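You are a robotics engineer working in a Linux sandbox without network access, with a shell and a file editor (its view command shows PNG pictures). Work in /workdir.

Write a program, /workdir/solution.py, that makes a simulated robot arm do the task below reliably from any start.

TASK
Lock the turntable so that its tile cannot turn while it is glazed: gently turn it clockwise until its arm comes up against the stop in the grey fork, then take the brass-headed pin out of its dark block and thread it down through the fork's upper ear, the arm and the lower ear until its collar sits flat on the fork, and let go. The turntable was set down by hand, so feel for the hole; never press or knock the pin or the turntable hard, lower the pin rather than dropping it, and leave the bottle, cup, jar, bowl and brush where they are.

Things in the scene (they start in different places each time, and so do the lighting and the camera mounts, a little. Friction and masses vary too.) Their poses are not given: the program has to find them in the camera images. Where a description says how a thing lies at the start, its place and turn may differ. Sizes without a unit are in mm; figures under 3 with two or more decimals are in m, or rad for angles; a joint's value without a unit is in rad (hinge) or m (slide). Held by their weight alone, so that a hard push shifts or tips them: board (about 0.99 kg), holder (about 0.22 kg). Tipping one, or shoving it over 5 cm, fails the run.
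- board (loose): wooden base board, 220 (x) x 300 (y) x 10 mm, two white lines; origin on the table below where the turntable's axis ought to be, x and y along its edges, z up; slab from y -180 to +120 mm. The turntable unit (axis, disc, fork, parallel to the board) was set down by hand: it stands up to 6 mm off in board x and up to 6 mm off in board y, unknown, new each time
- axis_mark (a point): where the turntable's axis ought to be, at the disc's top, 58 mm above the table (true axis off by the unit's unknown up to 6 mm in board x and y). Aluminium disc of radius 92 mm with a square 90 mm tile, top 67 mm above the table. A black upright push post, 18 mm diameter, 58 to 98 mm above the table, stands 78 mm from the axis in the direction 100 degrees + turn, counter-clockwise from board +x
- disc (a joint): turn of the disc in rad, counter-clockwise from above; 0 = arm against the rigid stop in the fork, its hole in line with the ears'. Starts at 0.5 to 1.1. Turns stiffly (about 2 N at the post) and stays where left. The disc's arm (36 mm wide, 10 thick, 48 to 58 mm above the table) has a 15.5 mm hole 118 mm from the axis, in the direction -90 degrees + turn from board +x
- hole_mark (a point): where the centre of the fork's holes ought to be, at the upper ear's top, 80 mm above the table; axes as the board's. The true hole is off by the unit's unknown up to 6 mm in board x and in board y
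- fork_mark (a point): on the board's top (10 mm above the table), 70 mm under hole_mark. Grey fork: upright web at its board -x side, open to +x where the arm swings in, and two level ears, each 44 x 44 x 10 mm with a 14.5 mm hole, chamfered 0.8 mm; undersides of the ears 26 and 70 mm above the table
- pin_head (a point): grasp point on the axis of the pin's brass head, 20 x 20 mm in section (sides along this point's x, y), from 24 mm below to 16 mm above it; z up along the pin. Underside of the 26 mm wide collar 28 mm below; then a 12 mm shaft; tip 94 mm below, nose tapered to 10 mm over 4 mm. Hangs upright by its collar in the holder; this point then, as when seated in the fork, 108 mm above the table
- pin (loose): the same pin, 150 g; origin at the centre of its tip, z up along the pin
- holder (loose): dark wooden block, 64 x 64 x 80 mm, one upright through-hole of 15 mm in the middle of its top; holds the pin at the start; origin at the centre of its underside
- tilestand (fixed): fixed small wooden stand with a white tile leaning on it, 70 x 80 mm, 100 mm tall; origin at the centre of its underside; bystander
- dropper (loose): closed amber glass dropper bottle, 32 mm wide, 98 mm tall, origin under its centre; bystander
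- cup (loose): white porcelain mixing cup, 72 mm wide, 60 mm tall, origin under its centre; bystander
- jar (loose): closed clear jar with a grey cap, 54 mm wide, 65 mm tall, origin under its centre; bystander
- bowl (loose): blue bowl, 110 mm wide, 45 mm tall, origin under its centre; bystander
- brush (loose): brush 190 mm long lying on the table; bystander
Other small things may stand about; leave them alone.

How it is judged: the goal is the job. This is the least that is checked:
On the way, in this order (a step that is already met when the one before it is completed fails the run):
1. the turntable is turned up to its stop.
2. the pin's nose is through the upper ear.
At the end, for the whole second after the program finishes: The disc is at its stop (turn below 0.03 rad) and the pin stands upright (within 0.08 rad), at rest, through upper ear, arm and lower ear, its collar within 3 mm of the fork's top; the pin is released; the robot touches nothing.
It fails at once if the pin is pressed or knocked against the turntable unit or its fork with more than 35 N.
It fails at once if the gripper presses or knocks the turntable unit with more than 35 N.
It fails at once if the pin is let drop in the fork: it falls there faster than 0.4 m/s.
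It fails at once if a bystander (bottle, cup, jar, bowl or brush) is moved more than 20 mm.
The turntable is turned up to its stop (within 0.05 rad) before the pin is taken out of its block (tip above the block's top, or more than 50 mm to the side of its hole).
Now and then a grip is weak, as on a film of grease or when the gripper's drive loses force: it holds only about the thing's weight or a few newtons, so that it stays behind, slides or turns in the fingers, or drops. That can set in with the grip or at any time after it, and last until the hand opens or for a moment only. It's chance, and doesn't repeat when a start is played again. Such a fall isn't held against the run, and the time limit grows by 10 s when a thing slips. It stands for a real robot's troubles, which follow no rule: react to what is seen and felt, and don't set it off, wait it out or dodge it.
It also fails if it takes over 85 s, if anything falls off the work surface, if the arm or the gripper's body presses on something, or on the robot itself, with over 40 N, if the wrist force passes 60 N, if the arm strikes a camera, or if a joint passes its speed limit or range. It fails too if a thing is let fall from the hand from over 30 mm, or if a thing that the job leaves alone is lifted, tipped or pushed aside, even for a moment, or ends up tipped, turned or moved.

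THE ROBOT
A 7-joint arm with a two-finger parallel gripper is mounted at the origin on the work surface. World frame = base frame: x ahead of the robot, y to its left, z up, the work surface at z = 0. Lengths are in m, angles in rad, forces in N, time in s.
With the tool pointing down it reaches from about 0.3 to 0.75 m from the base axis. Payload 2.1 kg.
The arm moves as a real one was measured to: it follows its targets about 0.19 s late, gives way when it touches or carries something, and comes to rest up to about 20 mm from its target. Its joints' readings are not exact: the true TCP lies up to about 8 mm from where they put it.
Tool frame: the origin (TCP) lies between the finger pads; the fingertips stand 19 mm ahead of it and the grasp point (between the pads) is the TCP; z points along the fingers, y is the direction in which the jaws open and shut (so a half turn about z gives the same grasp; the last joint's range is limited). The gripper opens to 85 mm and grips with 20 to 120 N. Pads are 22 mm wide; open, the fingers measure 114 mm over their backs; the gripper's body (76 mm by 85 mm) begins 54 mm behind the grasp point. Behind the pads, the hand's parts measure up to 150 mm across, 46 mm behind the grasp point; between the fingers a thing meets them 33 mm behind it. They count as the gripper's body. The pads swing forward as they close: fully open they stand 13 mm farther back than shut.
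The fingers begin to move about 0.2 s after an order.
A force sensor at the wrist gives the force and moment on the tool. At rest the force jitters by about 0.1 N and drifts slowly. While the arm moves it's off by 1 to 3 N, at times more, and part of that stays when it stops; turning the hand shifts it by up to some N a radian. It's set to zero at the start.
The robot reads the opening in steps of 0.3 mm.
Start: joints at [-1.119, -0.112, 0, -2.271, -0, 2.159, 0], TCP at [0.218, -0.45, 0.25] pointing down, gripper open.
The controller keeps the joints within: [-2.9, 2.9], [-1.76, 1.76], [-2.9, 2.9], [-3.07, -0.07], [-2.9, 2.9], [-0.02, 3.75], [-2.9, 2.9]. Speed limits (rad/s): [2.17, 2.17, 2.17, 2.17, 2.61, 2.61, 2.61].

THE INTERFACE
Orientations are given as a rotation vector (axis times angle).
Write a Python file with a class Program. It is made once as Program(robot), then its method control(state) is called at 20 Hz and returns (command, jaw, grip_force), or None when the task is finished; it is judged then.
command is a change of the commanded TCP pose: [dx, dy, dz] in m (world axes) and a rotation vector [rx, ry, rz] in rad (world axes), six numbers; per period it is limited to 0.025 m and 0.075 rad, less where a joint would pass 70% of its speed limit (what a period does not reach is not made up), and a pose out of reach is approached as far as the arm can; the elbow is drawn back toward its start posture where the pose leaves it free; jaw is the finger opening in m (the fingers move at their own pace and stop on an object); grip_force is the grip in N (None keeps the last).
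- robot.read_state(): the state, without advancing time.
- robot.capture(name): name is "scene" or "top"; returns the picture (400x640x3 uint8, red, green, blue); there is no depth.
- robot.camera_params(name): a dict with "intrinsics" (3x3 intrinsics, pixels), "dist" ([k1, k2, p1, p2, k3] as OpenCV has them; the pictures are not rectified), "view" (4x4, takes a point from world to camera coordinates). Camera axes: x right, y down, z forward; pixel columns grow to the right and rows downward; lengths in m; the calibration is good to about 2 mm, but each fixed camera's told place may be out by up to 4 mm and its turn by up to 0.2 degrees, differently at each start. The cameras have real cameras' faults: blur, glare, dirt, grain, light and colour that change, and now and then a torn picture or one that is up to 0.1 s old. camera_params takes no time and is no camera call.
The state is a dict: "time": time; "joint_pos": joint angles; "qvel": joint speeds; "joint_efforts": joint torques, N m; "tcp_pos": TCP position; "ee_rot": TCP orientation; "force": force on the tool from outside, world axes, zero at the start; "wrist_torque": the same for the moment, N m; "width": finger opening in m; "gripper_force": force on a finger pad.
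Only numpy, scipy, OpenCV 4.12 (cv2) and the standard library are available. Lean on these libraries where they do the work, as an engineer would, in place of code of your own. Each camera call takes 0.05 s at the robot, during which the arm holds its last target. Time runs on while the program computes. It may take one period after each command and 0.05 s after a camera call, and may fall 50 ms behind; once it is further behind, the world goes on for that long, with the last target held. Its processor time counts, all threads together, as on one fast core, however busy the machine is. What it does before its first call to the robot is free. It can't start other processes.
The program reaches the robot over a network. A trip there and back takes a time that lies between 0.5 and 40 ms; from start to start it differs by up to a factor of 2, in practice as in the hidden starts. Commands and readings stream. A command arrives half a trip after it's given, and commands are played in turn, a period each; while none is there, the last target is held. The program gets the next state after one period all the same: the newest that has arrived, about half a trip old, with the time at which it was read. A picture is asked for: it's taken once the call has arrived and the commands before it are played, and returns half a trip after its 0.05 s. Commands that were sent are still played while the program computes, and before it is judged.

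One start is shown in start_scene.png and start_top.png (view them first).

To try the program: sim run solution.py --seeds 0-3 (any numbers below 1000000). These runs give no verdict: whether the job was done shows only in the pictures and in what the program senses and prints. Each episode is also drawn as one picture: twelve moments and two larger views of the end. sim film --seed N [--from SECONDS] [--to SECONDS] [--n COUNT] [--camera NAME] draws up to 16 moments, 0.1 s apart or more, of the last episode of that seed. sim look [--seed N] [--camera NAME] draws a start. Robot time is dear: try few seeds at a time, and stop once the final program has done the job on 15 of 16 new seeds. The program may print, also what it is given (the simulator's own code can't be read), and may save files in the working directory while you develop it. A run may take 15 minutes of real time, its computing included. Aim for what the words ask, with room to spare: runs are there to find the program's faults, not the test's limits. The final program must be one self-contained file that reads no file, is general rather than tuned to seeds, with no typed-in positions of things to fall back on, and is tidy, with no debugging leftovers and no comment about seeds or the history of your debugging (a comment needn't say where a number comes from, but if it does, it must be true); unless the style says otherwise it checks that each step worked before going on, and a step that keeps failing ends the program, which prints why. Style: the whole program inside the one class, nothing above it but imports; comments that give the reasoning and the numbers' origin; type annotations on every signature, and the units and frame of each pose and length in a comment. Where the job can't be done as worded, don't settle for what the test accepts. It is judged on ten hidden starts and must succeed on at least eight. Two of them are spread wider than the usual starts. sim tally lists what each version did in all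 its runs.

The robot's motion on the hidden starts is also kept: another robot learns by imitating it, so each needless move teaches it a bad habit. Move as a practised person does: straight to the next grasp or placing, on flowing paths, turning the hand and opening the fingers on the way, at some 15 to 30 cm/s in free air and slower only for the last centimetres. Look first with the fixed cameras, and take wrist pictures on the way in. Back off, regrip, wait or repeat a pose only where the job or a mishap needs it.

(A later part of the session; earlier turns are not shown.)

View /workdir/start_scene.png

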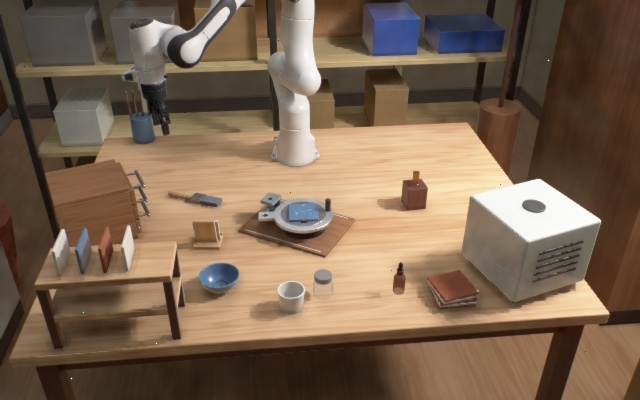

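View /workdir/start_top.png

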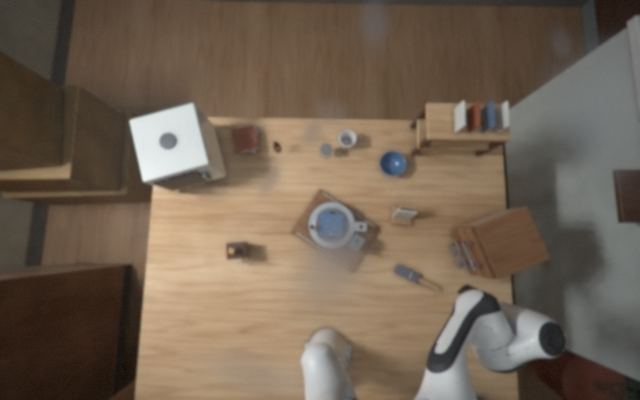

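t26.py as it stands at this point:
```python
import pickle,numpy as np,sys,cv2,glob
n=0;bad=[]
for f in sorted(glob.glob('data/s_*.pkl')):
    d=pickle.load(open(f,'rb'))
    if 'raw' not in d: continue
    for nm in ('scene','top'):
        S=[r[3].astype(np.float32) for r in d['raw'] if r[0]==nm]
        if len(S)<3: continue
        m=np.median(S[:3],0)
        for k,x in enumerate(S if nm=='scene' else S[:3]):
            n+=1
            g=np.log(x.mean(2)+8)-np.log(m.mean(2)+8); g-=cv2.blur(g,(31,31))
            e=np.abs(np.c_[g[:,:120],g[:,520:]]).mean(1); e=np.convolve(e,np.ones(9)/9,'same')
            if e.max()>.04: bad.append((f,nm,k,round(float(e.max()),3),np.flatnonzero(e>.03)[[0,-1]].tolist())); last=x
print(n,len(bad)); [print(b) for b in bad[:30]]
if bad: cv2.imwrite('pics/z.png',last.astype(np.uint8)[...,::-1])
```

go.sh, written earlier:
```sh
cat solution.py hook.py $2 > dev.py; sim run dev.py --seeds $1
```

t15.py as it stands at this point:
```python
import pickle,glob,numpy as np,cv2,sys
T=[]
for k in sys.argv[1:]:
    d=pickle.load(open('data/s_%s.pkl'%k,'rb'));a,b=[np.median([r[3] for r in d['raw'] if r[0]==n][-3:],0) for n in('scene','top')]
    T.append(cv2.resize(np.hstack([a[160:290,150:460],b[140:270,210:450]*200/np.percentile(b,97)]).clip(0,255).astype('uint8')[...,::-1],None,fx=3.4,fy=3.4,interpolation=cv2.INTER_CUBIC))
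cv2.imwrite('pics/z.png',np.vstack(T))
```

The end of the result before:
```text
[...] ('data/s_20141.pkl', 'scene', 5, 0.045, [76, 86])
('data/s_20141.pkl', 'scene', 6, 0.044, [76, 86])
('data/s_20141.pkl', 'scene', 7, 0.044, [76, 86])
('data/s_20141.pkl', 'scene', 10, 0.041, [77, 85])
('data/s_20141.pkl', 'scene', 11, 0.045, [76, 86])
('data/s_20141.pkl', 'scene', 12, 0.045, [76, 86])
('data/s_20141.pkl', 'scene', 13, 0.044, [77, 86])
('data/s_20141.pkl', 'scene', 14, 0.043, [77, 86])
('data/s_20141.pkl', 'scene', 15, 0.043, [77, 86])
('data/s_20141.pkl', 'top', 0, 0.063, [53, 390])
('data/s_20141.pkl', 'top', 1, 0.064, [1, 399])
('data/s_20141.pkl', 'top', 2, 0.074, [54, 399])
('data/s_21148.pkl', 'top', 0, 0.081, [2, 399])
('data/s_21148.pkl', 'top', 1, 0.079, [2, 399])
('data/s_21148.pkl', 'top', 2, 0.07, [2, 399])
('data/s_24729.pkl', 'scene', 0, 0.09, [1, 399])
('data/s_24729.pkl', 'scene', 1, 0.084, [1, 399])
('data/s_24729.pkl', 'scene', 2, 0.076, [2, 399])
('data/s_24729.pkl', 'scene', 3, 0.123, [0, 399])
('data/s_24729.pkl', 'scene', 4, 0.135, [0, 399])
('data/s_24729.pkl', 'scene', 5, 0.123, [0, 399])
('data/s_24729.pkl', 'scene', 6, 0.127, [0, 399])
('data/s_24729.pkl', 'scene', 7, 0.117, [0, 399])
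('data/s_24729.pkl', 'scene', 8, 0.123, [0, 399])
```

```bash
cd /workdir && cat > t26.py <<'EOF'
import pickle,numpy as np,sys,cv2,glob
np.set_printoptions(precision=1,suppress=True,linewidth=200)
n=0;A=[]
for f in sorted(glob.glob('data/s_*.pkl')):
    d=pickle.load(open(f,'rb'))
    if 'raw' not in d: continue
    S=[r[3].astype(np.float32).mean(2) for r in d['raw'] if r[0]=='scene']
    m=np.median(S[:3],0)
    for k,x in enumerate(S):
        n+=1
        sh=np.array([cv2.phaseCorrelate(m[a:a+64].copy(),x[a:a+64].copy(),cv2.createHanningWindow((640,64),cv2.CV_32F))[0] for a in (100,160,220,280)])
        A.append(np.abs(np.median(sh,0)))
        if np.abs(sh).max()>.5: print(f,k,sh.T)
print(n,np.percentile(A,[50,90,99],axis=0)*10)
EOF
python3 t26.py
```

```text
data/s_12544.pkl 3 [[ 0.2  0.   0.   0. ]
 [-0.7 -0.  -0.   0. ]]
data/s_28514.pkl 7 [[-0.6 -0.1 -0.1 -0. ]
 [-0.5 -0.  -0.  -0. ]]
data/s_28514.pkl 8 [[-0.4 -0.1 -0.1 -0. ]
 [-0.5  0.  -0.  -0. ]]
data/s_68766.pkl 6 [[ 0.7 -0.1 -0.  -0. ]
 [ 0.5  0.1 -0.1  0. ]]
data/s_68766.pkl 7 [[ 0.8 -0.1 -0.  -0. ]
 [ 0.1  0.1 -0.1  0. ]]
data/s_68766.pkl 8 [[ 0.8 -0.1 -0.  -0. ]
 [-0.   0.1 -0.1  0. ]]
data/s_9560.pkl 7 [[-0.4  0.  -0.1  0. ]
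 [-0.5  0.  -0.1  0. ]]
321 [[0.1 0.1]
 [0.4 0.4]
 [0.7 0.6]]
```

```bash
cd /workdir && sed -n 1,235p solution.py
```

```bash
cd /workdir && sed -n 235,545p solution.py
```

```text
from collections.abc import Callable, Generator, Iterator
from itertools import product

import cv2
import numpy as np
from scipy import linalg, ndimage, optimize, special
from scipy.spatial.transform import Rotation


class Program:
    """Turn the turntable to its stop, then lock it with the pin.

    Units are m, rad, N and s; only the solids of the shape models are typed in mm.
    Two frames are used, both with the world's axes:
      scene frame  where the scene camera, as calibrated, puts a thing of known height;
      arm frame    where the joint readings put the TCP.
    They can differ by a centimetre, and the pin's nose finds the hole only within 3 mm. So the
    difference is estimated as the work goes on, from pictures of the fingers and the pin
    and from touch. Each step is a generator that yields one command per period.
    """

    Steps = Iterator[np.ndarray]
    Checked = Generator[np.ndarray, None, bool]  # a step that tells whether it worked
    Solid = tuple[str, np.ndarray, np.ndarray]  # "box" or "rod", low and high corner (m, its part's frame)
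    Frame = tuple[np.ndarray, np.ndarray]  # a part's rotation matrix and origin (m, scene frame)

    DT = 0.05  # s, one period
    UP = np.array([0.0, 0.0, 1.0])
    TRIES = 4  # of any one step

    # From the task's description (m; heights are above the table).
    POST_RADIUS, POST_ORBIT, POST_BEARING = 0.009, 0.078, np.radians(100)
    HOLE_ORBIT, FORK_TOP = 0.118, 0.080
    HOLDER_TOP, SHAFT = 0.080, 0.066
    PLAY = 0.00225  # the 10 mm nose in the 14.5 mm hole

    PUSH_HEIGHT = 0.096  # m, TCP: the fingertips cover the post's upper half and clear the disc by 2 cm
    GRASP_RISE = 0.030  # m, TCP above the collar's underside; the fingertips clear the collar by 7 mm
    CARRY_GAP = 0.050  # m, tip above the fork: clears post and tile stand (0.1 m) even if the pin slides 3 cm
    AIM_GAP = 0.030  # m, tip above the fork: from here up the camera sees it clear of the grey ear
    OPENING = 0.046  # m, leaves 13 mm on each side of the post or the pin's head
    GRIP = 60.0  # N, the middle of the range: ample for a pin that weighs 1.5 N
    MOST_TWIST = 2.6  # rad of the last joint's 2.9
    SPEED, TURN_SPEED = 0.27, 1.2  # m/s and rad/s in free air

    # The arm's geometry (modified DH rows a, d, alpha); it reproduces the TCP readings.
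    LINKS = ((0, 0.333, 0), (0, 0, -np.pi / 2), (0, 0.316, np.pi / 2), (0.0825, 0, np.pi / 2),
             (-0.0825, 0.384, -np.pi / 2), (0, 0, np.pi / 2), (0.088, 0, np.pi / 2))
    TCP_REACH, FLANGE_REACH = 0.2614, 0.1  # m, along the last joint's axis
    # True minus read joint angles (rad), fitted to pictures of the hand and to touches in practice runs.
    JOINT_ZERO = np.array([0.0, -0.001, 0.0043, 0.0035, 0.007, -0.030, 0.001])
    # Springs and dry friction of a model that reproduces recorded moves; only their ratios matter.
    JOINT_SPRING = np.diag([40.0, 30, 50, 25, 35, 25, 10])
    FLANGE_SPRING = np.diag([217.0, 217, 217, 4.3, 4.3, 4.3])
    FRICTION = np.array([0.6, 0.72, 0.48, 0.63, 0.56, 0.58, 0.23])
    LAG = 0.18  # s by which the arm is expected to trail the plan

    # What the program finds out as it goes.
    unit: np.ndarray  # the turntable: axis x, y (m, scene frame), board's yaw, disc's turn, axis x, y on the board (m)
    hole_shift: np.ndarray  # m, scene frame: the fork's hole less where the turntable's outline puts it
    holder: np.ndarray  # x, y (m, scene frame) and yaw (rad)
    collar: np.ndarray  # m, scene frame: the middle of the collar's underside, on the pin about to be gripped
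    head_yaw: float  # rad from world +x, give or take quarter turns
    head_tint: np.ndarray  # how the head stood out in the holder at the start
    offset: np.ndarray  # m, arm frame less scene frame, in the five parts of offset_basis
    offset_cov: np.ndarray
    top_shift: np.ndarray  # m, world x and y: where the top camera puts a thing less where the scene camera does
    post_contact: tuple[np.ndarray, np.ndarray]  # the pushing pad's normal, and the post as felt at the stop (m, arm frame)
    pin: np.ndarray  # its tip (m, tool frame), and the angle (rad) by which its head leans from tool -z toward tool x
    pin_cov: np.ndarray
    zero: np.ndarray  # N, world axes: the force reading with the pin hanging free
    background: np.ndarray  # the scene camera's picture without the hand
    top_view: np.ndarray  # the top camera's likewise
    top_is_stale: bool  # whether that still shows the disc as it was at the start

    def __init__(self, robot: object) -> None:
        self.robot = robot
        self.cameras = {name: robot.camera_params(name) for name in ("scene", "top")}
        self.read(robot.read_state())
        self.pos, self.rot = self.tcp, Rotation.from_matrix(self.tool)  # the planned TCP pose (m, arm frame)
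        self.home, self.posture = self.pos, np.array(self.state["joint_pos"])  # out of both cameras' way
        # The pose that the commands so far add up to, as the robot reads poses.
        self.sent = (np.array(self.state["tcp_pos"]), Rotation.from_rotvec(self.state["ee_rot"]))
        self.trail = [(self.state["time"] - self.DT, self.pos, self.rot)]  # the plan's recent past
        self.strokes: list[list[np.ndarray]] = []  # moves under way, as changes of pose per period
        self.trim, self.boost = np.zeros(6), np.zeros(6)  # the servo's integral and friction terms
        self.forces = [np.zeros(3)]  # wrist force of each period, world axes
        self.jaw = self.state["width"]  # m, the opening ordered
        self.slipped = False  # whether the grip has been weak since the pin was last sighted
        self.job = self.work()

    def control(self, state: dict) -> tuple[np.ndarray, float, float] | None:
        """One period: the change of pose (m, rad; world axes), the jaw opening (m) and the grip (N)."""
        self.read(state)
        self.forces.append(np.array(state["force"]))
        self.slipped |= state["gripper_force"] < 0.75 * self.GRIP
        try:
            command = next(self.job, None)
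        except RuntimeError as reason:
            print(f"Giving up: {reason}.")
            return None
        return None if command is None else (command, self.jaw, self.GRIP)

    def read(self, state: dict) -> None:
        """Take in a state, and work out the TCP's position (m) and the tool's axes (columns) in the arm frame."""
        self.state = state
        wrist = self.joint_frames(state["joint_pos"])[-1]
        self.tool, self.tcp = wrist[:3, :3], wrist[:3, 3] + self.TCP_REACH * wrist[:3, 2]

    # ------------------------------------------------------------------ the job

    def work(self) -> Steps:
        """The whole job. A step that keeps failing raises a RuntimeError that says why."""
        self.survey()
        for _ in range(self.TRIES):
            if (yield from self.turn_disc()) and (yield from self.reach_pin()):
                break
        else:
            raise RuntimeError("the disc does not come up to its stop")
        gripped = yield from self.grasp_pin()
        for tries_left in reversed(range(self.TRIES)):
            if gripped and (yield from self.thread_pin()):
                yield from self.let_go()
            else:
                yield from self.draw_back()
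            picture = self.look("scene")
            if self.rise_in_fork(picture) == 0:
                print("The turntable is locked.")
                return
            if tries_left:
                gripped = yield from self.fetch_again(picture)
        raise RuntimeError("the pin keeps getting away from the fingers")

    def turn_disc(self) -> Checked:
        """Straddle the post and push it round with one pad until the stop is felt.

        The post is not gripped: that would force the arm's path errors on the loose board.
        """
        stop = self.unit[2] + self.POST_BEARING  # the post's bearing from the axis, from world +x
        bearing = stop + self.unit[3]
        self.jaw = self.OPENING
        # Tool x is radial, so the pads face along the post's circle.
        # Of the two ways round, take the one that turns the hand least on the way there, if the wrist allows.
        fits = self.bearing(self.post(stop)) - (stop - np.pi) < self.MOST_TWIST
        rot = self.downward(bearing - np.pi * fits)
        # With the TCP 0.165 m up, the fingertips pass 2 cm above the tallest thing, the pin's head.
        yield from self.travel(self.to_arm(self.post(bearing)), rot, 0.165, rise=0.7, sink=1.3, overlap=0.55)
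        self.sight_fingers()
        self.steer(self.to_arm(self.post(bearing)), 0.5)
        if not (yield from self.lower()):
            return False

        speed, drags, places = 0.0, [], []  # m/s along the arc; each period's drag (N) and TCP (m, arm frame)
        while True:
            # Where the post must be if the trailing pad is pushing it, and how much arc (m) that leaves.
            ahead = np.array([np.sin(bearing), -np.cos(bearing), 0.0])
            normal = self.tool[:, 1] * np.sign(self.tool[:, 1] @ ahead)
            centre = self.to_scene(self.tcp - normal * (self.state["width"] / 2 - self.POST_RADIUS))
            angle = self.wrap(self.bearing(centre[:2] - self.unit[:2]) - stop, 2 * np.pi)
            left = angle * self.POST_ORBIT
            places.append(self.tcp)
            if angle < self.unit[3] - 0.03:
                drags.append(-self.forces[-1] @ ahead)
            if left < 0.008 and len(drags) > 6:
                # Measured against the recent drag (about 2 N), since turning the hand shifts the sensor's zero.
                extra = np.mean(drags[-2:]) - np.median(drags[-20:-3])
                stalled = (places[-1] - places[-4]) @ ahead < 0.0008
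                if extra > 3.5 or (extra > 1.5 and stalled):
                    break
            if left < -0.012 or (bearing - stop) * self.POST_ORBIT < -0.045:
                break  # no stop felt, as when the board slides first: the next picture tells
            speed = min(speed + 0.012, 0.075, max(0.015, 2.2 * (left - 0.006)))  # creep over the last centimetre
            turn = -speed * self.DT / self.POST_ORBIT
            # Yield to any radial pull of the post on the pad.
            outward = np.cross(self.UP, ahead)
            give = 0.003 * self.DT * self.beyond(self.forces[-1] @ outward, 0.7, 4.0) * outward
            advance = self.post(bearing + turn) - self.post(bearing)
            yield self.tick(np.r_[advance + give, 0, 0, turn if bearing > stop else 0])
            bearing += turn

        self.post_contact = (normal, self.to_arm(centre))
        # Take the load off the pad, so that it rises without rubbing.
        self.trim[:2] = 0
        self.steer(self.tcp - 0.005 * ahead, 0.25)
        yield from self.wait(0.15)
        return True

    def reach_pin(self) -> Checked:
        """Bring the open fingers above the pin's head; false if the disc is seen off its stop."""
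        picture = yield from self.reach_head(self.holder_collar())
        # The hand has left the turntable: check the turn, and whether the push shifted the board.
        # The picture gives the turn to about 0.015 rad. A stop felt twice in the same place outweighs it.
        allowed = 0.04 if self.unit[3] > 0.08 else 0.08
        self.refit_unit(picture)
        if self.unit[3] > allowed:
            yield from self.brake()
            return False
        self.centre_hole(picture)
        # The pad lay on the post, whose place at the stop is known. This fixes the frames' difference
        # roughly along the scene camera's line of sight, where its pictures cannot.
        normal, felt = self.post_contact
        surprise = normal @ (felt - self.to_arm(self.post(self.unit[2] + self.POST_BEARING)))
        if abs(surprise) < 0.012:
            self.fuse_offset(normal[None] @ self.offset_basis(felt), [surprise], [[0.0012 ** 2]])
            self.steer(self.to_arm(self.collar + self.GRASP_RISE * self.UP), 0.5)
        # From now on the background is the locked position, from the fork to the far side of the disc.
        ends = self.project("scene", np.array([self.hole(), self.post(self.unit[2] + np.pi / 2)])).round().astype(int)
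        (left, top), (right, bottom) = np.maximum(ends.min(axis=0) - [22, 25], 0), ends.max(axis=0) + [12, 45]  # pixels
        region = np.s_[top:bottom, left:right]
        self.background[region] = picture[region]
        return True

    def reach_head(self, collar: np.ndarray) -> Generator[np.ndarray, None, np.ndarray]:
        """Set the fingers on their way down to an upright pin's head; returns the picture taken meanwhile.

        `collar` is the middle of the collar's underside (m, scene frame).
        """
        self.collar = collar
        head = collar + self.GRASP_RISE * self.UP
        # Of the four ways to grip the square head, take one that the wrist allows, that keeps the
        # knuckles off whatever stands near, and that needs little turning now and on the way to the fork.
        yaws = [yaw for yaw in self.head_yaw + np.arange(4) * np.pi / 2 if abs(self.twist(yaw, head)) < self.MOST_TWIST]
        costs = [np.linalg.norm(self.turn_to(self.downward(yaw), head)) + 0.7 * abs(self.askew(self.downward(yaw)))
                 + 25 * max(self.crowding(head, yaw) - 0.08, 0) for yaw in yaws]
        yaw = yaws[np.argmin(costs)]
        self.jaw = self.OPENING
        # 67 mm above the grip, the fingertips cross 3 cm above the head.
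        yield from self.travel(self.to_arm(head), self.downward(yaw), head[2] + 0.067,
                               rise=0.45, sink=1.4, overlap=0.45)
        picture = self.sight_fingers()
        self.steer(self.to_arm(head), 0.5)
        yield self.tick()
        return picture

    def grasp_pin(self) -> Checked:
```

```text
    def grasp_pin(self) -> Checked:
        """Come down round the upright pin's head, close on it, and note how the pin lies in the hand."""
        if not (yield from self.lower()):
            return False
        for _ in range(10):
            if np.linalg.norm((self.pos - self.tcp)[:2]) < 0.0025:
                break
            yield self.tick()
        if self.top_is_stale:  # the hand is at rest and off the turntable, so this costs no smoothness
            self.renew_top_view()
        for _ in range(2):
            if (yield from self.close()):
                self.hold(self.collar - self.SHAFT * self.UP, self.UP, [0.0012, 0.0012, 0.0008, 0.008])
                return True
            self.jaw = self.OPENING  # the grip did not take: try again on the spot
            yield from self.wait(0.6)
        return False

    def close(self) -> Checked:
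        """Shut the fingers until they rest; true if they press on something of the head's size."""
        self.jaw = 0.0
        widths = []
        for _ in range(20):
            yield self.tick()
            widths.append(self.state["width"])
            if self.state["gripper_force"] > 0.75 * self.GRIP and np.ptp(widths[-3:]) < 0.0004:
                return self.holding() and widths[-1] < 0.029
        return False  # shut on nothing, or too weakly to carry the pin

    def holding(self) -> bool:
        """Without the 20 mm head between them the fingers shut."""
        return self.state["width"] > 0.015

    def hold(self, tip: np.ndarray, axis: np.ndarray, doubt: list[float]) -> None:
        """Start the estimate of how the pin lies in the hand from its tip (m) and axis, both in the scene frame.

        `doubt` is the spread of the four numbers of self.pin.
        """
        # The jaws draw the pin into their middle plane; within that it stays as it was.
        axis = axis @ self.tool
        self.pin = np.r_[(tip - self.to_scene(self.tcp)) @ self.tool * [1, 0, 1], np.arctan2(axis[0], -axis[2])]
        self.pin_cov = np.diag(doubt) ** 2
        self.slipped = False

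    def pin_axes(self) -> tuple[np.ndarray, np.ndarray]:
        """The pin's direction from tip to head (tool frame), and how that changes per rad of its lean."""
        c, s = np.cos(self.pin[3]), np.sin(self.pin[3])
        return np.array([s, 0, -c]), np.array([c, 0, s])

    def askew(self, rot: Rotation) -> float:
        """The turn (rad) that would bring the jaws within 0.5 rad of the scene camera's line of sight to the fork.

        Held so, a pin that swings between the pads swings in plain view.
        """
        view = self.bearing(self.eye("scene") - self.hole())
        return self.beyond(self.wrap(view - self.bearing(rot.apply([0, 1, 0])), np.pi), 0.5, np.pi)

    def thread_pin(self) -> Checked:
        """Carry the pin to the fork and feel it home; false if it is lost on the way."""
        rot = self.carrying()
        yield from self.travel(self.over_hole(self.AIM_GAP, rot), rot, self.over_hole(self.CARRY_GAP, rot)[2],
                               rise=0.9, sink=0.8, overlap=0.8, loaded=True)
        misses = []  # TCP x, y (m, arm frame) at which the nose came down on the ear
        for _ in range(self.TRIES):
            if not (yield from self.aim()):
                return False
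            for _ in range(5):
                if (yield from self.probe(misses)):
                    if (yield from self.slide_home()):
                        return True
                    misses = []
                    break
                if self.slipped or not self.holding():
                    break
            if not self.holding():
                return False
            # Out again for a new look. Either the pin has shifted in the fingers, or it was misjudged.
            if self.slipped:
                misses = []
            self.pin_cov[:3, :3] += 0.002 ** 2 * self.tool[:2].T @ self.tool[:2]
            self.steer(np.r_[self.tcp[:2], self.over_hole(self.AIM_GAP, self.rot)[2]], 0.8 + 8 * max(self.depth(), 0))
            yield from self.wait()
        raise RuntimeError("the pin does not go through the fork")

    def carrying(self) -> Rotation:
        """The hand's orientation for threading: the pin upright, and the jaws so that it is seen well."""
        rot = self.upright(self.rot)
        if abs(self.pin[3]) < 0.2:
            return Rotation.from_rotvec(self.askew(rot) * self.UP) * rot
        # After picking up a fallen pin the hand leans, which the arm manages only in some directions.
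        options = [Rotation.from_rotvec(turn * self.UP) * rot for turn in np.arange(-8, 8) * np.pi / 8]
        seats = [self.over_hole(-self.SHAFT, option) for option in options]
        costs = [abs(self.askew(option)) + 0.2 * (option * self.rot.inv()).magnitude() + 20 * self.strain(seat, option)
                 - 2 * self.clears(self.to_scene(seat), option) for option, seat in zip(options, seats)]
        return options[np.argmin(costs)]

    def upright(self, rot: Rotation) -> Rotation:
        """The hand's orientation nearest to `rot` that holds the pin upright."""
        return Rotation.align_vectors(self.UP, rot.apply(self.pin_axes()[0]))[0] * rot

    def over_hole(self, gap: float, rot: Rotation) -> np.ndarray:
        """TCP position (m, arm frame) that puts the pin's tip `gap` m above the hole, with the hand at `rot`."""
        return self.to_arm(self.hole()) + gap * self.UP - rot.apply(self.pin[:3])

    def depth(self) -> float:
        """How far the pin's tip is below the fork's top, in m."""
        return self.over_hole(0.0, self.rot)[2] - self.tcp[2]

    def aim(self) -> Checked:
        """Sight the pin as it comes to hang above the fork, and right it if it leans; false if it is gone."""
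        for _ in range(3):
            if self.holding():
                yield from self.settle()
            if not self.holding():
                return False
            if not self.sight_tip():
                break
            rot = self.upright(self.rot)
            self.stroke(np.r_[self.over_hole(self.AIM_GAP, rot) - self.goal(), (rot * self.rot.inv()).as_rotvec()], 0.7)
            yield from self.wait()
        self.zero = np.mean(self.forces[-4:], axis=0)
        return True

    def likeliest_hole(self, misses: list[np.ndarray]) -> np.ndarray:
        """TCP x, y (m, arm frame) with the best chance of entering, given the estimate and the `misses`."""
        expected = self.over_hole(0.0, self.rot)[:2]
        if not misses:
            return expected
        steps = np.arange(-24, 25) * 0.0005
        offsets = np.stack(np.meshgrid(steps, steps), axis=-1)
        # The tip's doubt plus the hole's, which is greater along the scene camera's line of sight.
        cov = (self.tool @ self.pin_cov[:3, :3] @ self.tool.T)[:2, :2] + np.diag([0.002, 0.0013]) ** 2
        chance = np.exp(-0.5 * (offsets @ np.linalg.inv(cov) * offsets).sum(axis=-1))
        for miss in misses:
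            chance *= 1 - 0.97 * special.expit((self.PLAY - np.linalg.norm(expected + offsets - miss, axis=-1)) / 0.0003)
        return expected + offsets.reshape(-1, 2)[ndimage.gaussian_filter(chance, 2.5).argmax()]

    def probe(self, misses: list[np.ndarray]) -> Checked:
        """Lower the nose where the hole most likely is; true once it is in, else add the place to `misses`.

        After a miss the pin is lifted across, not slid: dragging its tip would turn it in a weak grip.
        """
        goal = self.likeliest_hole(misses)
        if self.depth() > -0.003:
            self.steer(np.r_[self.goal()[:2], self.tcp[2] + 0.004], 0.3)
            yield from self.wait(0.3)
            self.steer(np.r_[goal, self.goal()[2]], 0.3)
            yield from self.wait(0.4)
        else:
            self.steer(np.r_[goal, self.goal()[2]], 0.45)
        speed, free, pressed = 0.0, [], 0
        while self.holding() and self.depth() < 0.015:  # the disc's arm comes at 22 mm
            force = self.forces[-1] - self.zero
            # Near the ear the hand is slow and the force reading good; elsewhere it may be 3 N off.
            if force[2] > (1.6 if abs(self.depth()) < 0.008 else 3.0):
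                pressed += 1  # a few periods let the chamfer guide the nose in
                if pressed > 4:
                    self.note_touch()
                    misses.append(self.tcp[:2] + (self.tool - self.rot.as_matrix())[:2] @ self.pin[:3])
                    return False
                self.steer(np.r_[self.goal()[:2], max(self.goal()[2], self.tcp[2] - 0.003)], 0.1)
                yield self.tick(np.r_[2 * self.give_way(force), 0, 0, 0, 0])
                continue
            if self.depth() < -0.005:
                free.append(self.forces[-1])
                self.zero = np.mean(free[-10:], axis=0) if len(free) > 4 else self.zero
            gap = self.pos[2] - self.over_hole(0.0, self.rot)[2]
            speed = min(speed + 0.012, 0.055, max(0.02, 3.0 * gap, 3.0 * self.depth()))
            yield self.tick(np.r_[self.give_way(force) * (self.depth() > 0.002), -speed * self.DT, 0, 0, 0])
        return self.holding()

    def note_touch(self) -> None:
        """The nose rests on the ear, which gives the tip's height."""
        gauge = np.r_[self.tool[2], 0]
        if abs(self.depth()) > 0.002 + 2 * np.sqrt(gauge @ self.pin_cov @ gauge):  # more than the known errors explain
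            self.doubt_grip()
        self.fuse_pin(gauge[None], [self.depth()], [[0.0005 ** 2]])

    def slide_home(self) -> Checked:
        """Lower the pin, yielding sideways, until its collar bears on the fork."""
        speed, blocked = 0.04, 0
        lowest = self.to_arm(self.hole())[2] + 0.018  # m, TCP: there the fingertips would touch the fork
        while self.holding() and blocked < 40 and self.tcp[2] > lowest:
            force = self.forces[-1] - self.zero
            # The last edge that could stop the nose is the lower ear's, 44 mm down; after it comes the collar.
            if self.depth() > 0.056 and min(push[2] for push in self.forces[-2:]) - self.zero[2] > 2.5:
                return True
            left = self.pos[2] - self.over_hole(-self.SHAFT, self.rot)[2]
            speed = min(speed + 0.008, 0.06, max(0.018, 3.5 * left))
            shift = self.give_way(force)
            if force[2] > 3.0:
                # On a lower hole's rim the pin leans. Circling the head about the upper ear swings the nose about.
                blocked += 1
                shift = shift + 0.0006 * np.array([np.cos(blocked / 5), np.sin(blocked / 5)]) * (blocked > 5)
                speed = 0.015
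            # Sink freely, but settle on a push of 5 N.
            spare = 5.0 - force[2]
            sink = min(spare / 3, 1) * speed if spare > 0 else max(0.003 * spare, -0.02)
            yield self.tick(np.r_[shift, -sink * self.DT, 0, 0, 0])
        return False

    def give_way(self, force: np.ndarray) -> np.ndarray:
        """This period's sideways shift (m, world x and y) that eases a sideways force (N) on the pin."""
        return 0.003 * self.DT * self.beyond(force[:2], 0.6, 4.0)

    def let_go(self) -> Steps:
        """Open the fingers and draw them back until they are clear of the head."""
        self.steer(self.tcp, 0.2)
        self.jaw = self.OPENING
        for _ in range(20):
            yield self.tick()
            if self.state["width"] > 0.026:
                break
        self.stroke(-0.07 * self.rot.apply(self.UP), 0.9)
        yield from self.wait(1.0)

    # ------------------------------------------------------------------ when the pin gets away

    def draw_back(self) -> Steps:
        """Open the empty hand and lift it clear of wherever the pin has come to rest."""
        self.jaw = self.OPENING
        yield from self.brake()
        self.steer(np.r_[self.pos[:2], max(self.pos[2], 0.215)], 1.0)  # m: just above a pin that stands on the fork
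        yield from self.wait(1.1)

    def fetch_again(self, picture: np.ndarray) -> Checked:
        """Grip the pin anew, whether it hangs in its holder, stands in the fork or lies somewhere."""
        self.refit_unit(picture)
        if self.unit[3] > 0.05:  # the falling pin has knocked the disc off its stop
            yield from self.turn_disc()
            return False
        rise = self.rise_in_fork(picture)
        poses, _ = self.fit_holder({"scene": self.edge_tensor(picture)}, {"scene": self.holder[:2]})
        self.holder = poses["scene"]
        if rise is not None:
            self.head_yaw = self.bearing(self.rot.apply([0, 1, 0]))
            yield from self.reach_head(self.hole() + rise * self.UP)
        elif self.in_holder(picture):
            self.head_yaw = self.find_head_yaw(picture)
            yield from self.reach_head(self.holder_collar())
        else:
            return (yield from self.pick_up_fallen())
        return (yield from self.grasp_pin())

    def pick_up_fallen(self) -> Checked:
        """Grip the head of the lying pin with the hand leaning over it, so that it can be turned upright."""
        # The pin lies under the arm, so the arm first makes way for the cameras.
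        yield from self.travel(self.home, self.downward(self.bearing(self.home)), self.home[2],
                               rise=0.3, sink=0.1, overlap=0.1)
        yield from self.wait(0.3)
        head, axis = self.find_fallen({name: self.look(name) for name in self.cameras})
        tcp, rot = self.plan_pick(head, axis)
        self.jaw = self.OPENING
        yield from self.travel(self.to_arm(tcp) + 0.06 * self.UP, rot, 0.21, rise=0.3, sink=1.2, overlap=0.7)
        yield from self.wait()
        yield from self.settle()
        self.steer(self.to_arm(tcp), 1.4)
        if not (yield from self.lower()):
            return False
        yield from self.wait(0.4)
        if not (yield from self.close()):
            return False
        self.hold(head - 0.090 * axis, axis, [0.004, 0.003, 0.004, 0.01])
        self.doubt_grip()
        self.doubt_grip()  # twice, as its slope on the ground is only roughly seen
        return True

    def plan_pick(self, head: np.ndarray, axis: np.ndarray) -> tuple[np.ndarray, Rotation]:
        """TCP position (m, scene frame) and orientation that grip a lying pin's head, clear of what is about.

        `head` is its middle (m, scene frame), and `axis` points from tip to head.
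        The more the hand leans toward the head's end now, the less it must lean once the pin is upright.
        """
        yaw = self.bearing(axis)
        half_turns = (0, np.pi) if abs(self.twist(yaw, head)) < np.pi / 2 else (np.pi, 0)
        for lift, lean, half_turn in product((0.0, 0.005, 0.009), (0.7, 0.45, 0.2), half_turns):
            rot = Rotation.from_rotvec(lean * self.about_z(yaw)[:, 1]) * self.downward(yaw + half_turn)
            # The pads stay off the collar, and reach down to 8 mm below the head's axis.
            tcp = head + 0.005 * axis + (0.0135 + lift) * self.UP
            if self.clears(tcp, rot) and self.strain(self.to_arm(tcp), rot) == 0:
                return tcp, rot
        raise RuntimeError("the pin has fallen where the hand cannot grip it")

    def clears(self, tcp: np.ndarray, rot: Rotation) -> bool:
        """Whether the open hand at `tcp` (m, scene frame) and `rot` stays above table, turntable and holder."""
        # Corners (m, tool frame) of the fingers, the knuckles, the gripper's body and the wrist.
        corners = [[side * x, flank * y, z] for side in (-1, 0, 1) for flank in (-1, 1) for x, y, z in (
            (0.011, 0.023, 0.019), (0.011, 0.030, 0.019), (0.008, 0.037, 0.012), (0.015, 0.050, -0.020),
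            (0.015, 0.067, -0.046), (0.038, 0.042, -0.054), (0.038, 0.0, -0.054), (0.045, 0.030, -0.150))]
        points = tcp + rot.apply(corners)
        return (points[:, 2] > self.ground(points) - 0.001).all()

    # ------------------------------------------------------------------ moving

    def tick(self, change: np.ndarray | float = 0.0) -> np.ndarray:
        """Advance the plan by its strokes and `change` (m, rad; world axes); return the command that follows it.

        Dry friction stalls each joint short of its target, about 5 mm at the TCP. So the target is
        set ahead by the spring stretch that overcomes it, and a mild PI loop removes the rest.
        """
        state = self.state
        change = change + sum((stroke.pop(0) for stroke in self.strokes), np.zeros(6))
        self.strokes = [stroke for stroke in self.strokes if stroke]
        self.pos, self.rot = self.pos + change[:3], Rotation.from_rotvec(change[3:]) * self.rot
        self.trail = self.trail[-7:] + [(state["time"], self.pos, self.rot)]
        undo = Rotation.from_matrix(self.tool.T)
        errors = np.array([np.r_[pos - self.tcp, (rot * undo).as_rotvec()] for _, pos, rot in self.trail])
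        times = [time for time, _, _ in self.trail]
        error = np.array([np.interp(state["time"] - self.LAG, times, column) for column in errors.T])
        velocity = change / self.DT
```

```bash
cd /workdir && sed -i 's/GRIP = 60.0  # N, the middle of the range: ample for/GRIP = 60.0  # N, ample for/' solution.py && sim run solution.py --seeds 100-107
```

```text
seed 100: ran (20.71 s, 0.16 s of it while the program computed)
  peaks (forces smoothed over 0.04 s; joint_speed as a share of its limit): {'wrist_N': 6.66, 'joint_speed': 0.42}
  printed:
    The turntable is locked.
seed 101: ran (18.27 s, 0.17 s of it while the program computed)
  peaks (forces smoothed over 0.04 s; joint_speed as a share of its limit): {'wrist_N': 6.18, 'joint_speed': 0.42}
  printed:
    The turntable is locked.
seed 102: ran (20.21 s, 0.16 s of it while the program computed)
  peaks (forces smoothed over 0.04 s; joint_speed as a share of its limit): {'wrist_N': 7.02, 'joint_speed': 0.38}
  printed:
    The turntable is locked.
seed 103: ran (22.0 s, 0.14 s of it while the program computed)
  peaks (forces smoothed over 0.04 s; joint_speed as a share of its limit): {'wrist_N': 6.8, 'joint_speed': 0.38}
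  printed:
    The turntable is locked.
seed 104: ran (19.14 s, 0.24 s of it while the program computed)
  peaks (forces smoothed over 0.04 s; joint_speed as a share of its limit): {'wrist_N': 6.74, 'joint_speed': 0.4}
  printed:
    The turntable is locked.
seed 105: ran (19.52 s, 0.2 s of it while the program computed)
  peaks (forces smoothed over 0.04 s; joint_speed as a share of its limit): {'wrist_N': 6.51, 'joint_speed': 0.38}
  printed:
    The turntable is locked.
seed 106: ran (19.11 s, 0.38 s of it while the program computed)
  peaks (forces smoothed over 0.04 s; joint_speed as a share of its limit): {'wrist_N': 6.78, 'joint_speed': 0.36}
  printed:
    The turntable is locked.
seed 107: ran (19.42 s, 0.15 s of it while the program computed)
  peaks (forces smoothed over 0.04 s; joint_speed as a share of its limit): {'wrist_N': 7.64, 'joint_speed': 0.42}
  printed:
    The turntable is locked.
seed 100 drawn, picture: /workdir/pics/film_90_100.png
seed 101 drawn, picture: /workdir/pics/film_90_101.png
seed 102 drawn, picture: /workdir/pics/film_90_102.png
seed 103 drawn, picture: /workdir/pics/film_90_103.png
seed 104 drawn, picture: /workdir/pics/film_90_104.png
seed 105 drawn, picture: /workdir/pics/film_90_105.png
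seed 106 drawn, picture: /workdir/pics/film_90_106.png
seed 107 drawn, picture: /workdir/pics/film_90_107.png
8 run
```

```bash
cd /workdir && sim run solution.py --seeds 108-115 | grep -v printed
```

View /workdir/pics/film_90_103.png

```text
seed 108: ran (20.12 s, 0.17 s of it while the program computed)
  peaks (forces smoothed over 0.04 s; joint_speed as a share of its limit): {'wrist_N': 6.85, 'joint_speed': 0.34}
    The turntable is locked.
seed 109: ran (19.04 s, 0.18 s of it while the program computed)
  peaks (forces smoothed over 0.04 s; joint_speed as a share of its limit): {'wrist_N': 6.66, 'joint_speed': 0.34}
    The turntable is locked.
seed 110: ran (47.66 s, 0.29 s of it while the program computed)
  peaks (forces smoothed over 0.04 s; joint_speed as a share of its limit): {'wrist_N': 6.1, 'joint_speed': 0.46}
    Giving up: the pin does not go through the fork.
seed 111: ran (18.67 s, 0.18 s of it while the program computed)
  peaks (forces smoothed over 0.04 s; joint_speed as a share of its limit): {'wrist_N': 6.55, 'joint_speed': 0.4}
    The turntable is locked.
seed 112: ran (20.08 s, 0.18 s of it while the program computed)
  peaks (forces smoothed over 0.04 s; joint_speed as a share of its limit): {'wrist_N': 6.89, 'joint_speed': 0.41}
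    The turntable is locked.
seed 113: ran (19.81 s, 0.14 s of it while the program computed)
  peaks (forces smoothed over 0.04 s; joint_speed as a share of its limit): {'wrist_N': 7.34, 'joint_speed': 0.39}
    The turntable is locked.
seed 114: ran (21.07 s, 0.15 s of it while the program computed)
  peaks (forces smoothed over 0.04 s; joint_speed as a share of its limit): {'wrist_N': 6.89, 'joint_speed': 0.42}
    The turntable is locked.
seed 115: ran (26.07 s, 0.18 s of it while the program computed)
  peaks (forces smoothed over 0.04 s; joint_speed as a share of its limit): {'wrist_N': 5.69, 'joint_speed': 0.39}
    The turntable is locked.
seed 108 drawn, picture: /workdir/pics/film_98_108.png
seed 109 drawn, picture: /workdir/pics/film_98_109.png
seed 110 drawn, picture: /workdir/pics/film_98_110.png
seed 111 drawn, picture: /workdir/pics/film_98_111.png
seed 112 drawn, picture: /workdir/pics/film_98_112.png
seed 113 drawn, picture: /workdir/pics/film_98_113.png
seed 114 drawn, picture: /workdir/pics/film_98_114.png
seed 115 drawn, picture: /workdir/pics/film_98_115.png
8 run
```

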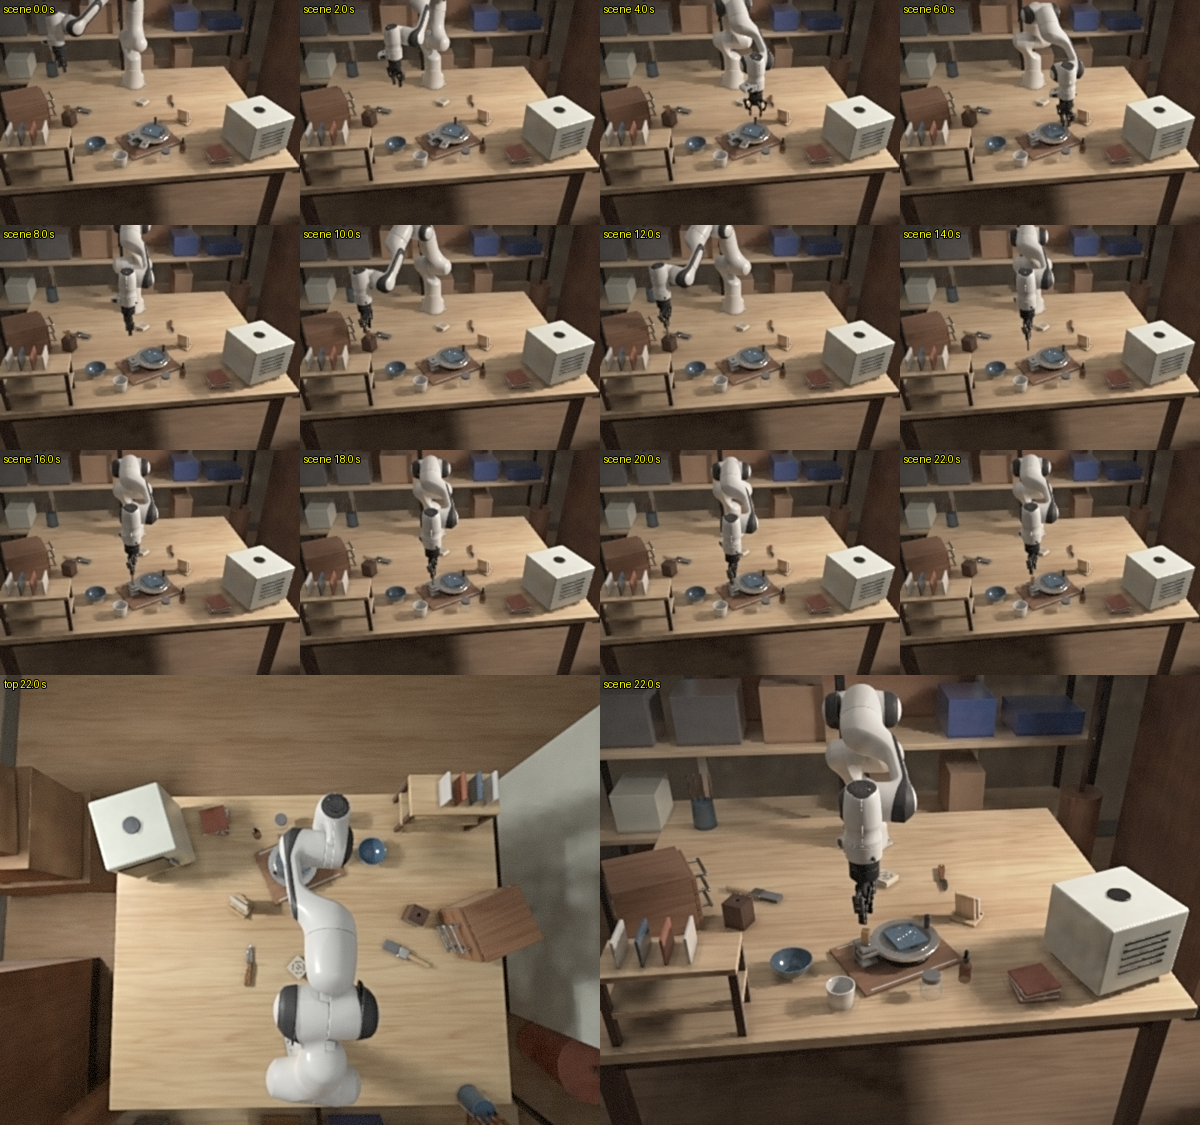

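```bash
cd /workdir && python3 - <<'EOF'
import cv2,glob,numpy as np
t=[]
for s in range(100,116):
    im=cv2.imread(sorted(glob.glob(f'pics/film_*_{s}.png'))[-1])[675:,600:]
    c=cv2.resize(im[175:335,170:400],None,fx=2,fy=2,interpolation=cv2.INTER_CUBIC); cv2.putText(c,str(s),(5,22),0,.8,(0,255,255),2); t.append(c)
cv2.imwrite('pics/z.png',np.vstack([np.hstack(t[i:i+4]) for i in range(0,16,4)]))
EOF
sim tally | tail -3; sim film --seed 110 --from 11 --to 47 --n 16
```

View /workdir/pics/z.png

View /workdir/pics/film_98_110.png

```text
version 19, dev.py: 4 runs, on seeds 25,28-30; peak wrist force 11 N, highest fall 0 mm, largest shift of a thing to be left alone 2 mm
version 20, dev.py: 6 runs, on seeds 30-35; peak wrist force 8 N, highest fall 0 mm, largest shift of a thing to be left alone 2 mm
version 21, solution.py as it stands: 16 runs, on seeds 100-115; peak wrist force 8 N, highest fall 0 mm, largest shift of a thing to be left alone 2 mm
picture: /workdir/pics/part_2_110.png
```

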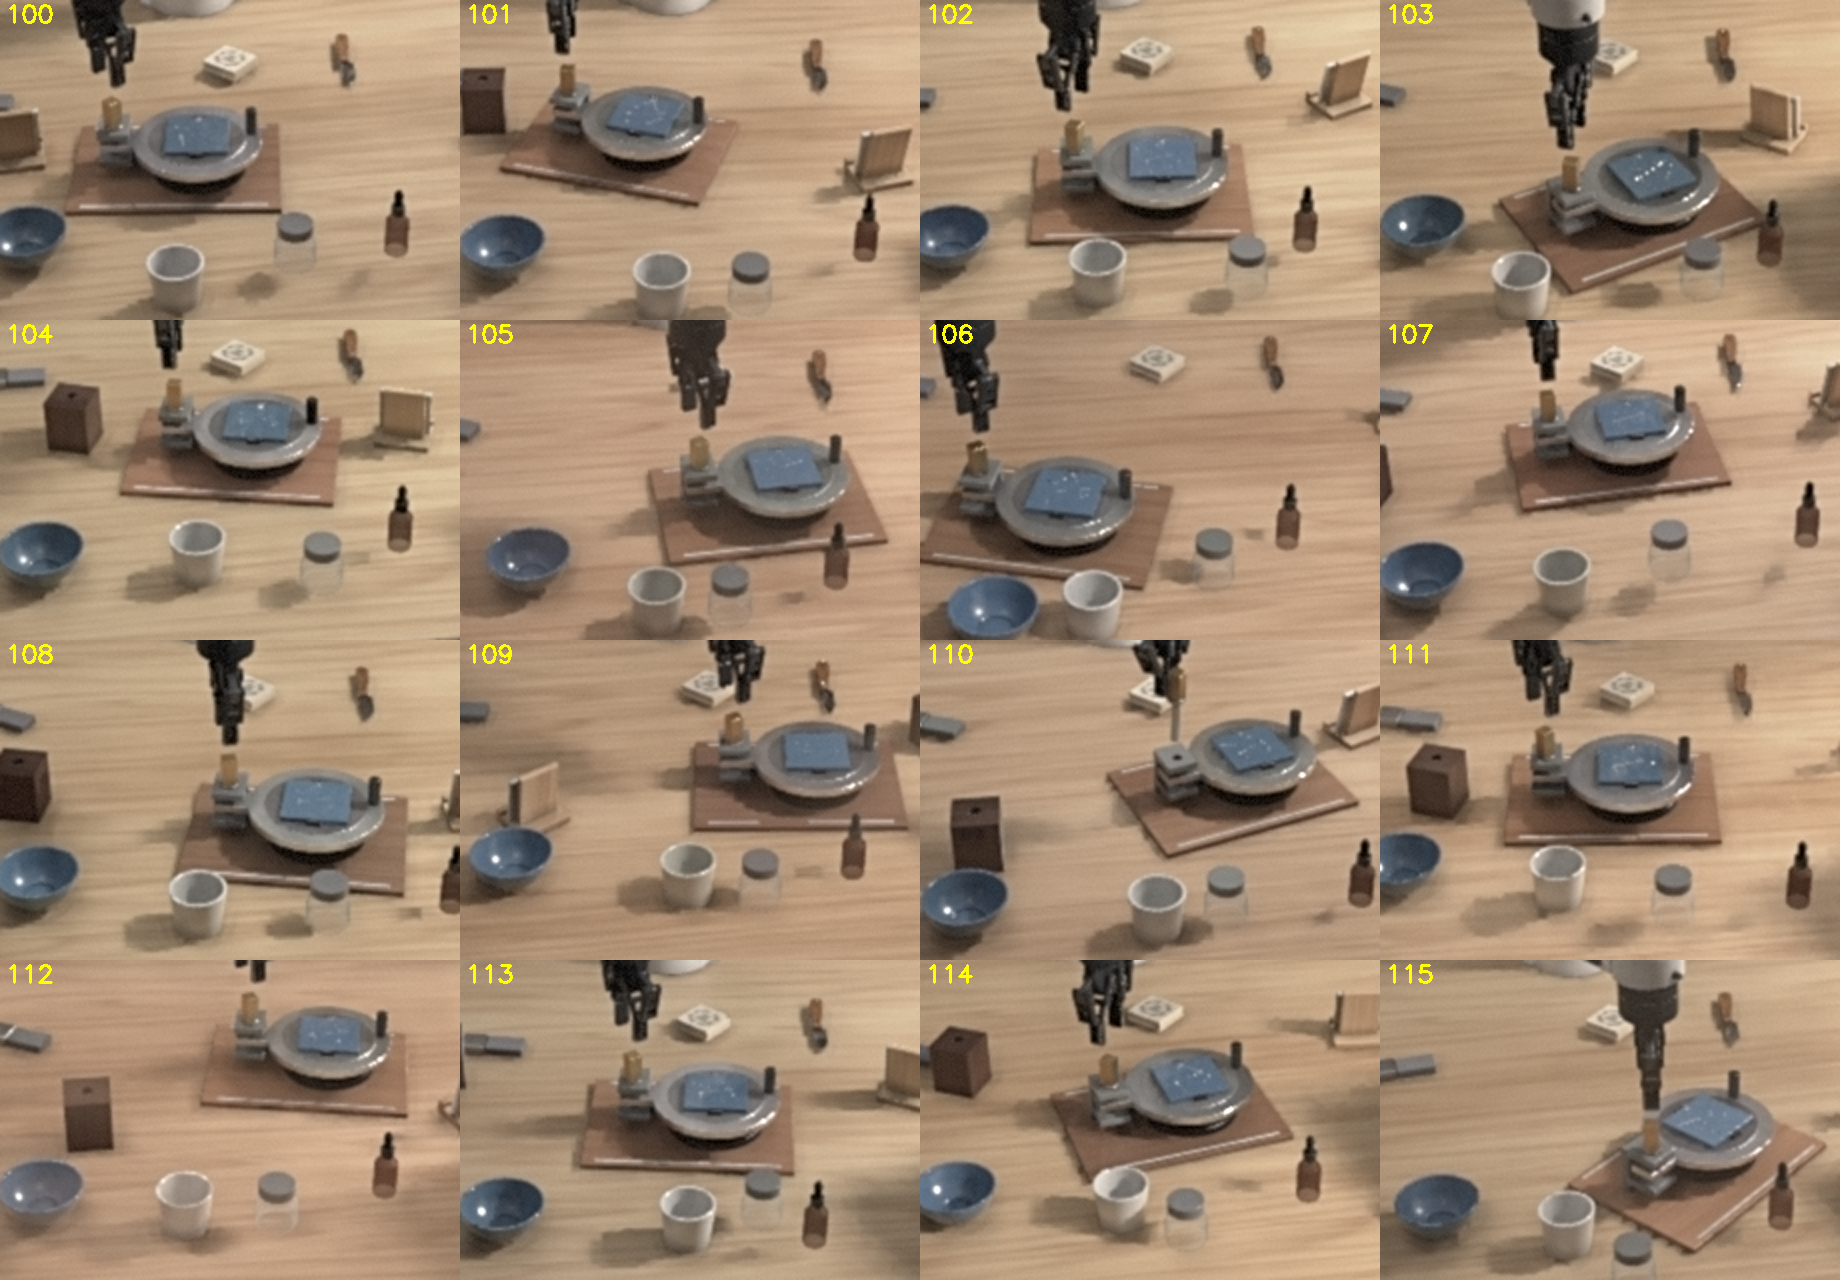

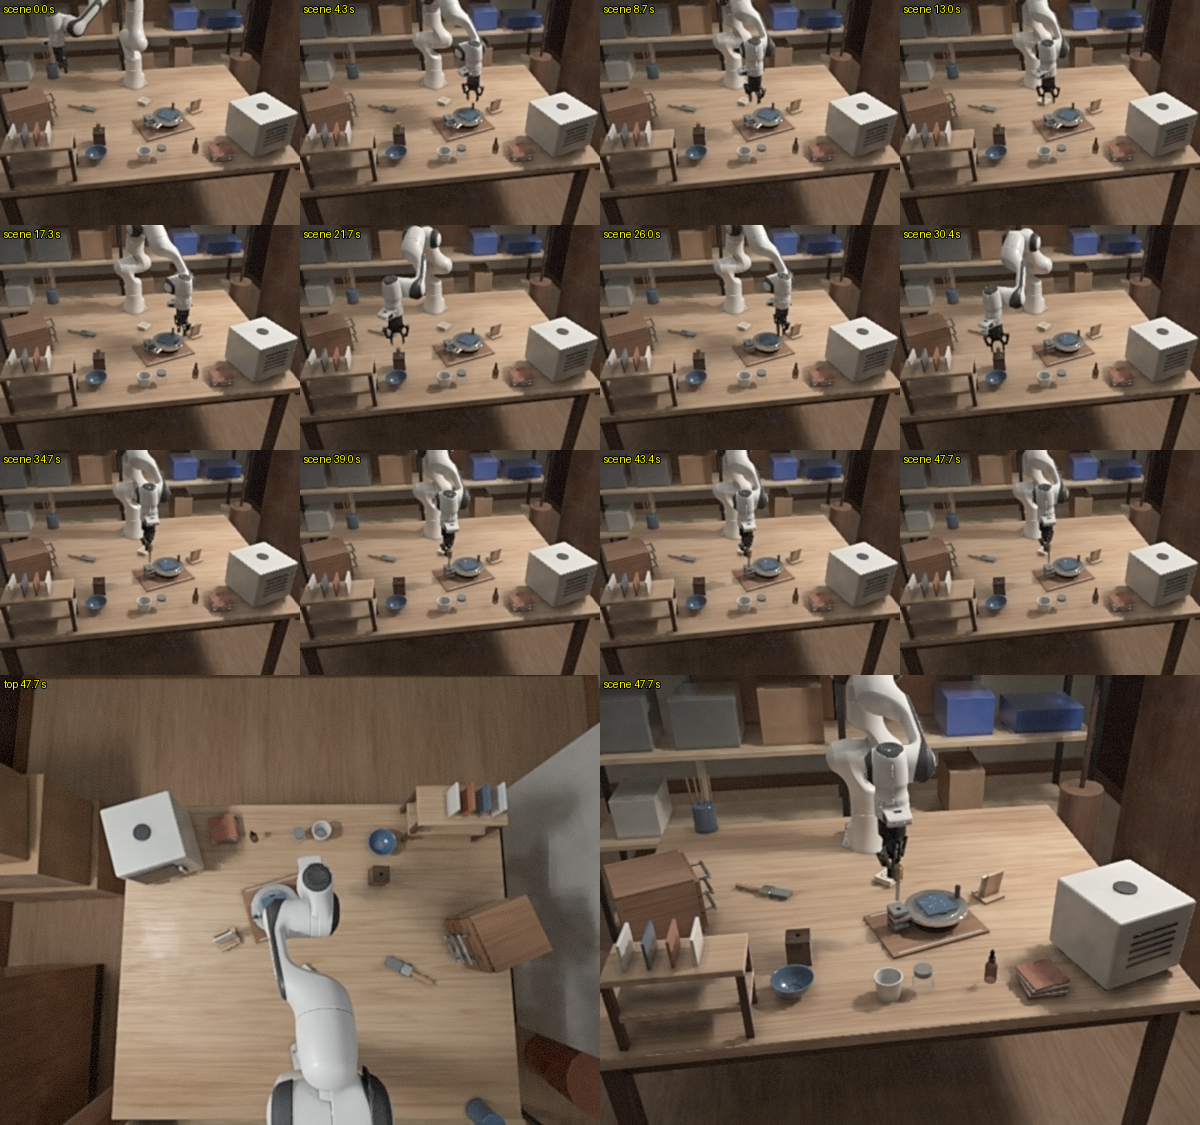

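```bash
cd /workdir && cp solution.py v21.py && bash go.sh 110
```

```text
seed 110: ran (48.75 s, 0.32 s of it while the program computed)
  {'wrist_N': 6.8, 'joint_speed': 0.46}
    0.00 unit [516. 162. 300. 594.] holder [ 642. -243.   26.] 0.06 off [ 0.   0.   0.  -2.8 -8.8]
    4.04   spot [-1.2  2. ] 0.97
    4.04   off [ 0.4  1.8  0.8 -3.5 -6.7] surprise [-1.2  2. ]
       crowd 0.52
       crowd 0.52
    10.26   spot [-0.4  2. ] 0.96
    10.26   off [-0.9  1.7  2.1 -5.5 -5.8] surprise [-0.4  2. ]
    10.31   refit [  2.8  -1.6 -12.5] turn 0.623
    13.97   spot [-0.2  0.8] 0.95
    13.97   off [-0.6  2.1  2.7 -5.9 -5.9] surprise [-0.2  0.8]
       crowd 0.51
       crowd 0.51
    20.24   spot [0.4 0.2] 0.96
    20.24   off [-0.2  1.6  3.  -6.  -5.9] surprise [0.4 0.2]
    20.29   refit [ 6.1 -5.4 -9.8] turn 0.665
    23.92   spot [-0.2  0. ] 0.96
    23.92   off [ 0.1  1.8  3.1 -6.  -5.9] surprise [-0.2  0. ]
       crowd 0.51
       crowd 0.51
    29.58   spot [0.  0.8] 0.96
    29.58   off [-0.1  1.6  3.6 -6.2 -5.7] surprise [0.  0.8]
    29.63   refit [ 9.8 -6.  -1.6] turn -0.005
    29.63   off [ -0.2   2.6   2.1 -10.1  -6.5] surprise [-5.6]
    31.00 hold [ 0.2  0.  94.7  1.8] w 19.2 gf 58
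    31.15 GRIP DIP 41.86835825443268 0.019239999999999997
    34.02   shaft [3.5 2.2] lean 0.013 q 0.98
    34.02   pin [  8.8  -1.3 100.4 -55.5] moved [ 4.   7.8 -5.7]
    35.04   shaft [ 0.8 -0.2] lean 0.065 q 0.97
    35.04   pin [ 10.3  -2.   99.8 -51.7] moved [0.4 1.5 0.5]
    36.69 TOUCH depth 5.9 at [ 0.7  0.1 -5.9] F [-0.6  0.3  2.8]
    36.69   pin [ 10.9  -0.9  94.1 -57.5] moved [1.4 0.1 5.7]
    37.81   shaft [0.2 1.2] lean 0.053 q 0.96
    37.81   pin [ 11.   -1.9  98.7 -33.1] moved [-0.9  0.4 -4.6]
    39.31 TOUCH depth 5.4 at [ 0.3 -0.5 -5.4] F [-0.5 -0.2  2.8]
    39.31   pin [ 12.2   0.7  93.4 -39.4] moved [ 2.9 -0.3  5.1]
    40.42   shaft [-0.4  0.8] lean 0.080 q 0.97
    40.42   pin [10.5 -0.2 97.2  3.2] moved [-1.8 -1.  -3.7]
    41.44   shaft [-0.1 -0.2] lean 0.025 q 0.98
    41.44   pin [ 9.7 -0.5 96.9 17.5] moved [-0.7 -0.4  0.3]
    42.99 TOUCH depth 4.5 at [ 0.2 -0.4 -4.5] F [-0.9  0.1  2.7]
    42.99   pin [11.3  2.1 92.6 13.1] moved [ 3.  -0.3  4.4]
    44.12   shaft [-0.1  0.6] lean 0.040 q 0.96
    44.12   pin [10.4  1.7 95.  33.7] moved [-0.8 -0.4 -2.5]
    45.13   shaft [ 0.  -0.2] lean 0.013 q 0.98
    45.13   pin [10.2  1.5 94.5 39.4] moved [-0.3 -0.   0.5]
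    46.63 TOUCH depth 2.9 at [ 0.5 -0.7 -2.9] F [-0.5 -0.4  3.8]
    46.63   pin [11.3  3.2 91.8 36.9] moved [ 2.  -0.2  2.8]
    Giving up: the pin does not go through the fork.
    id 57946
1 run
```

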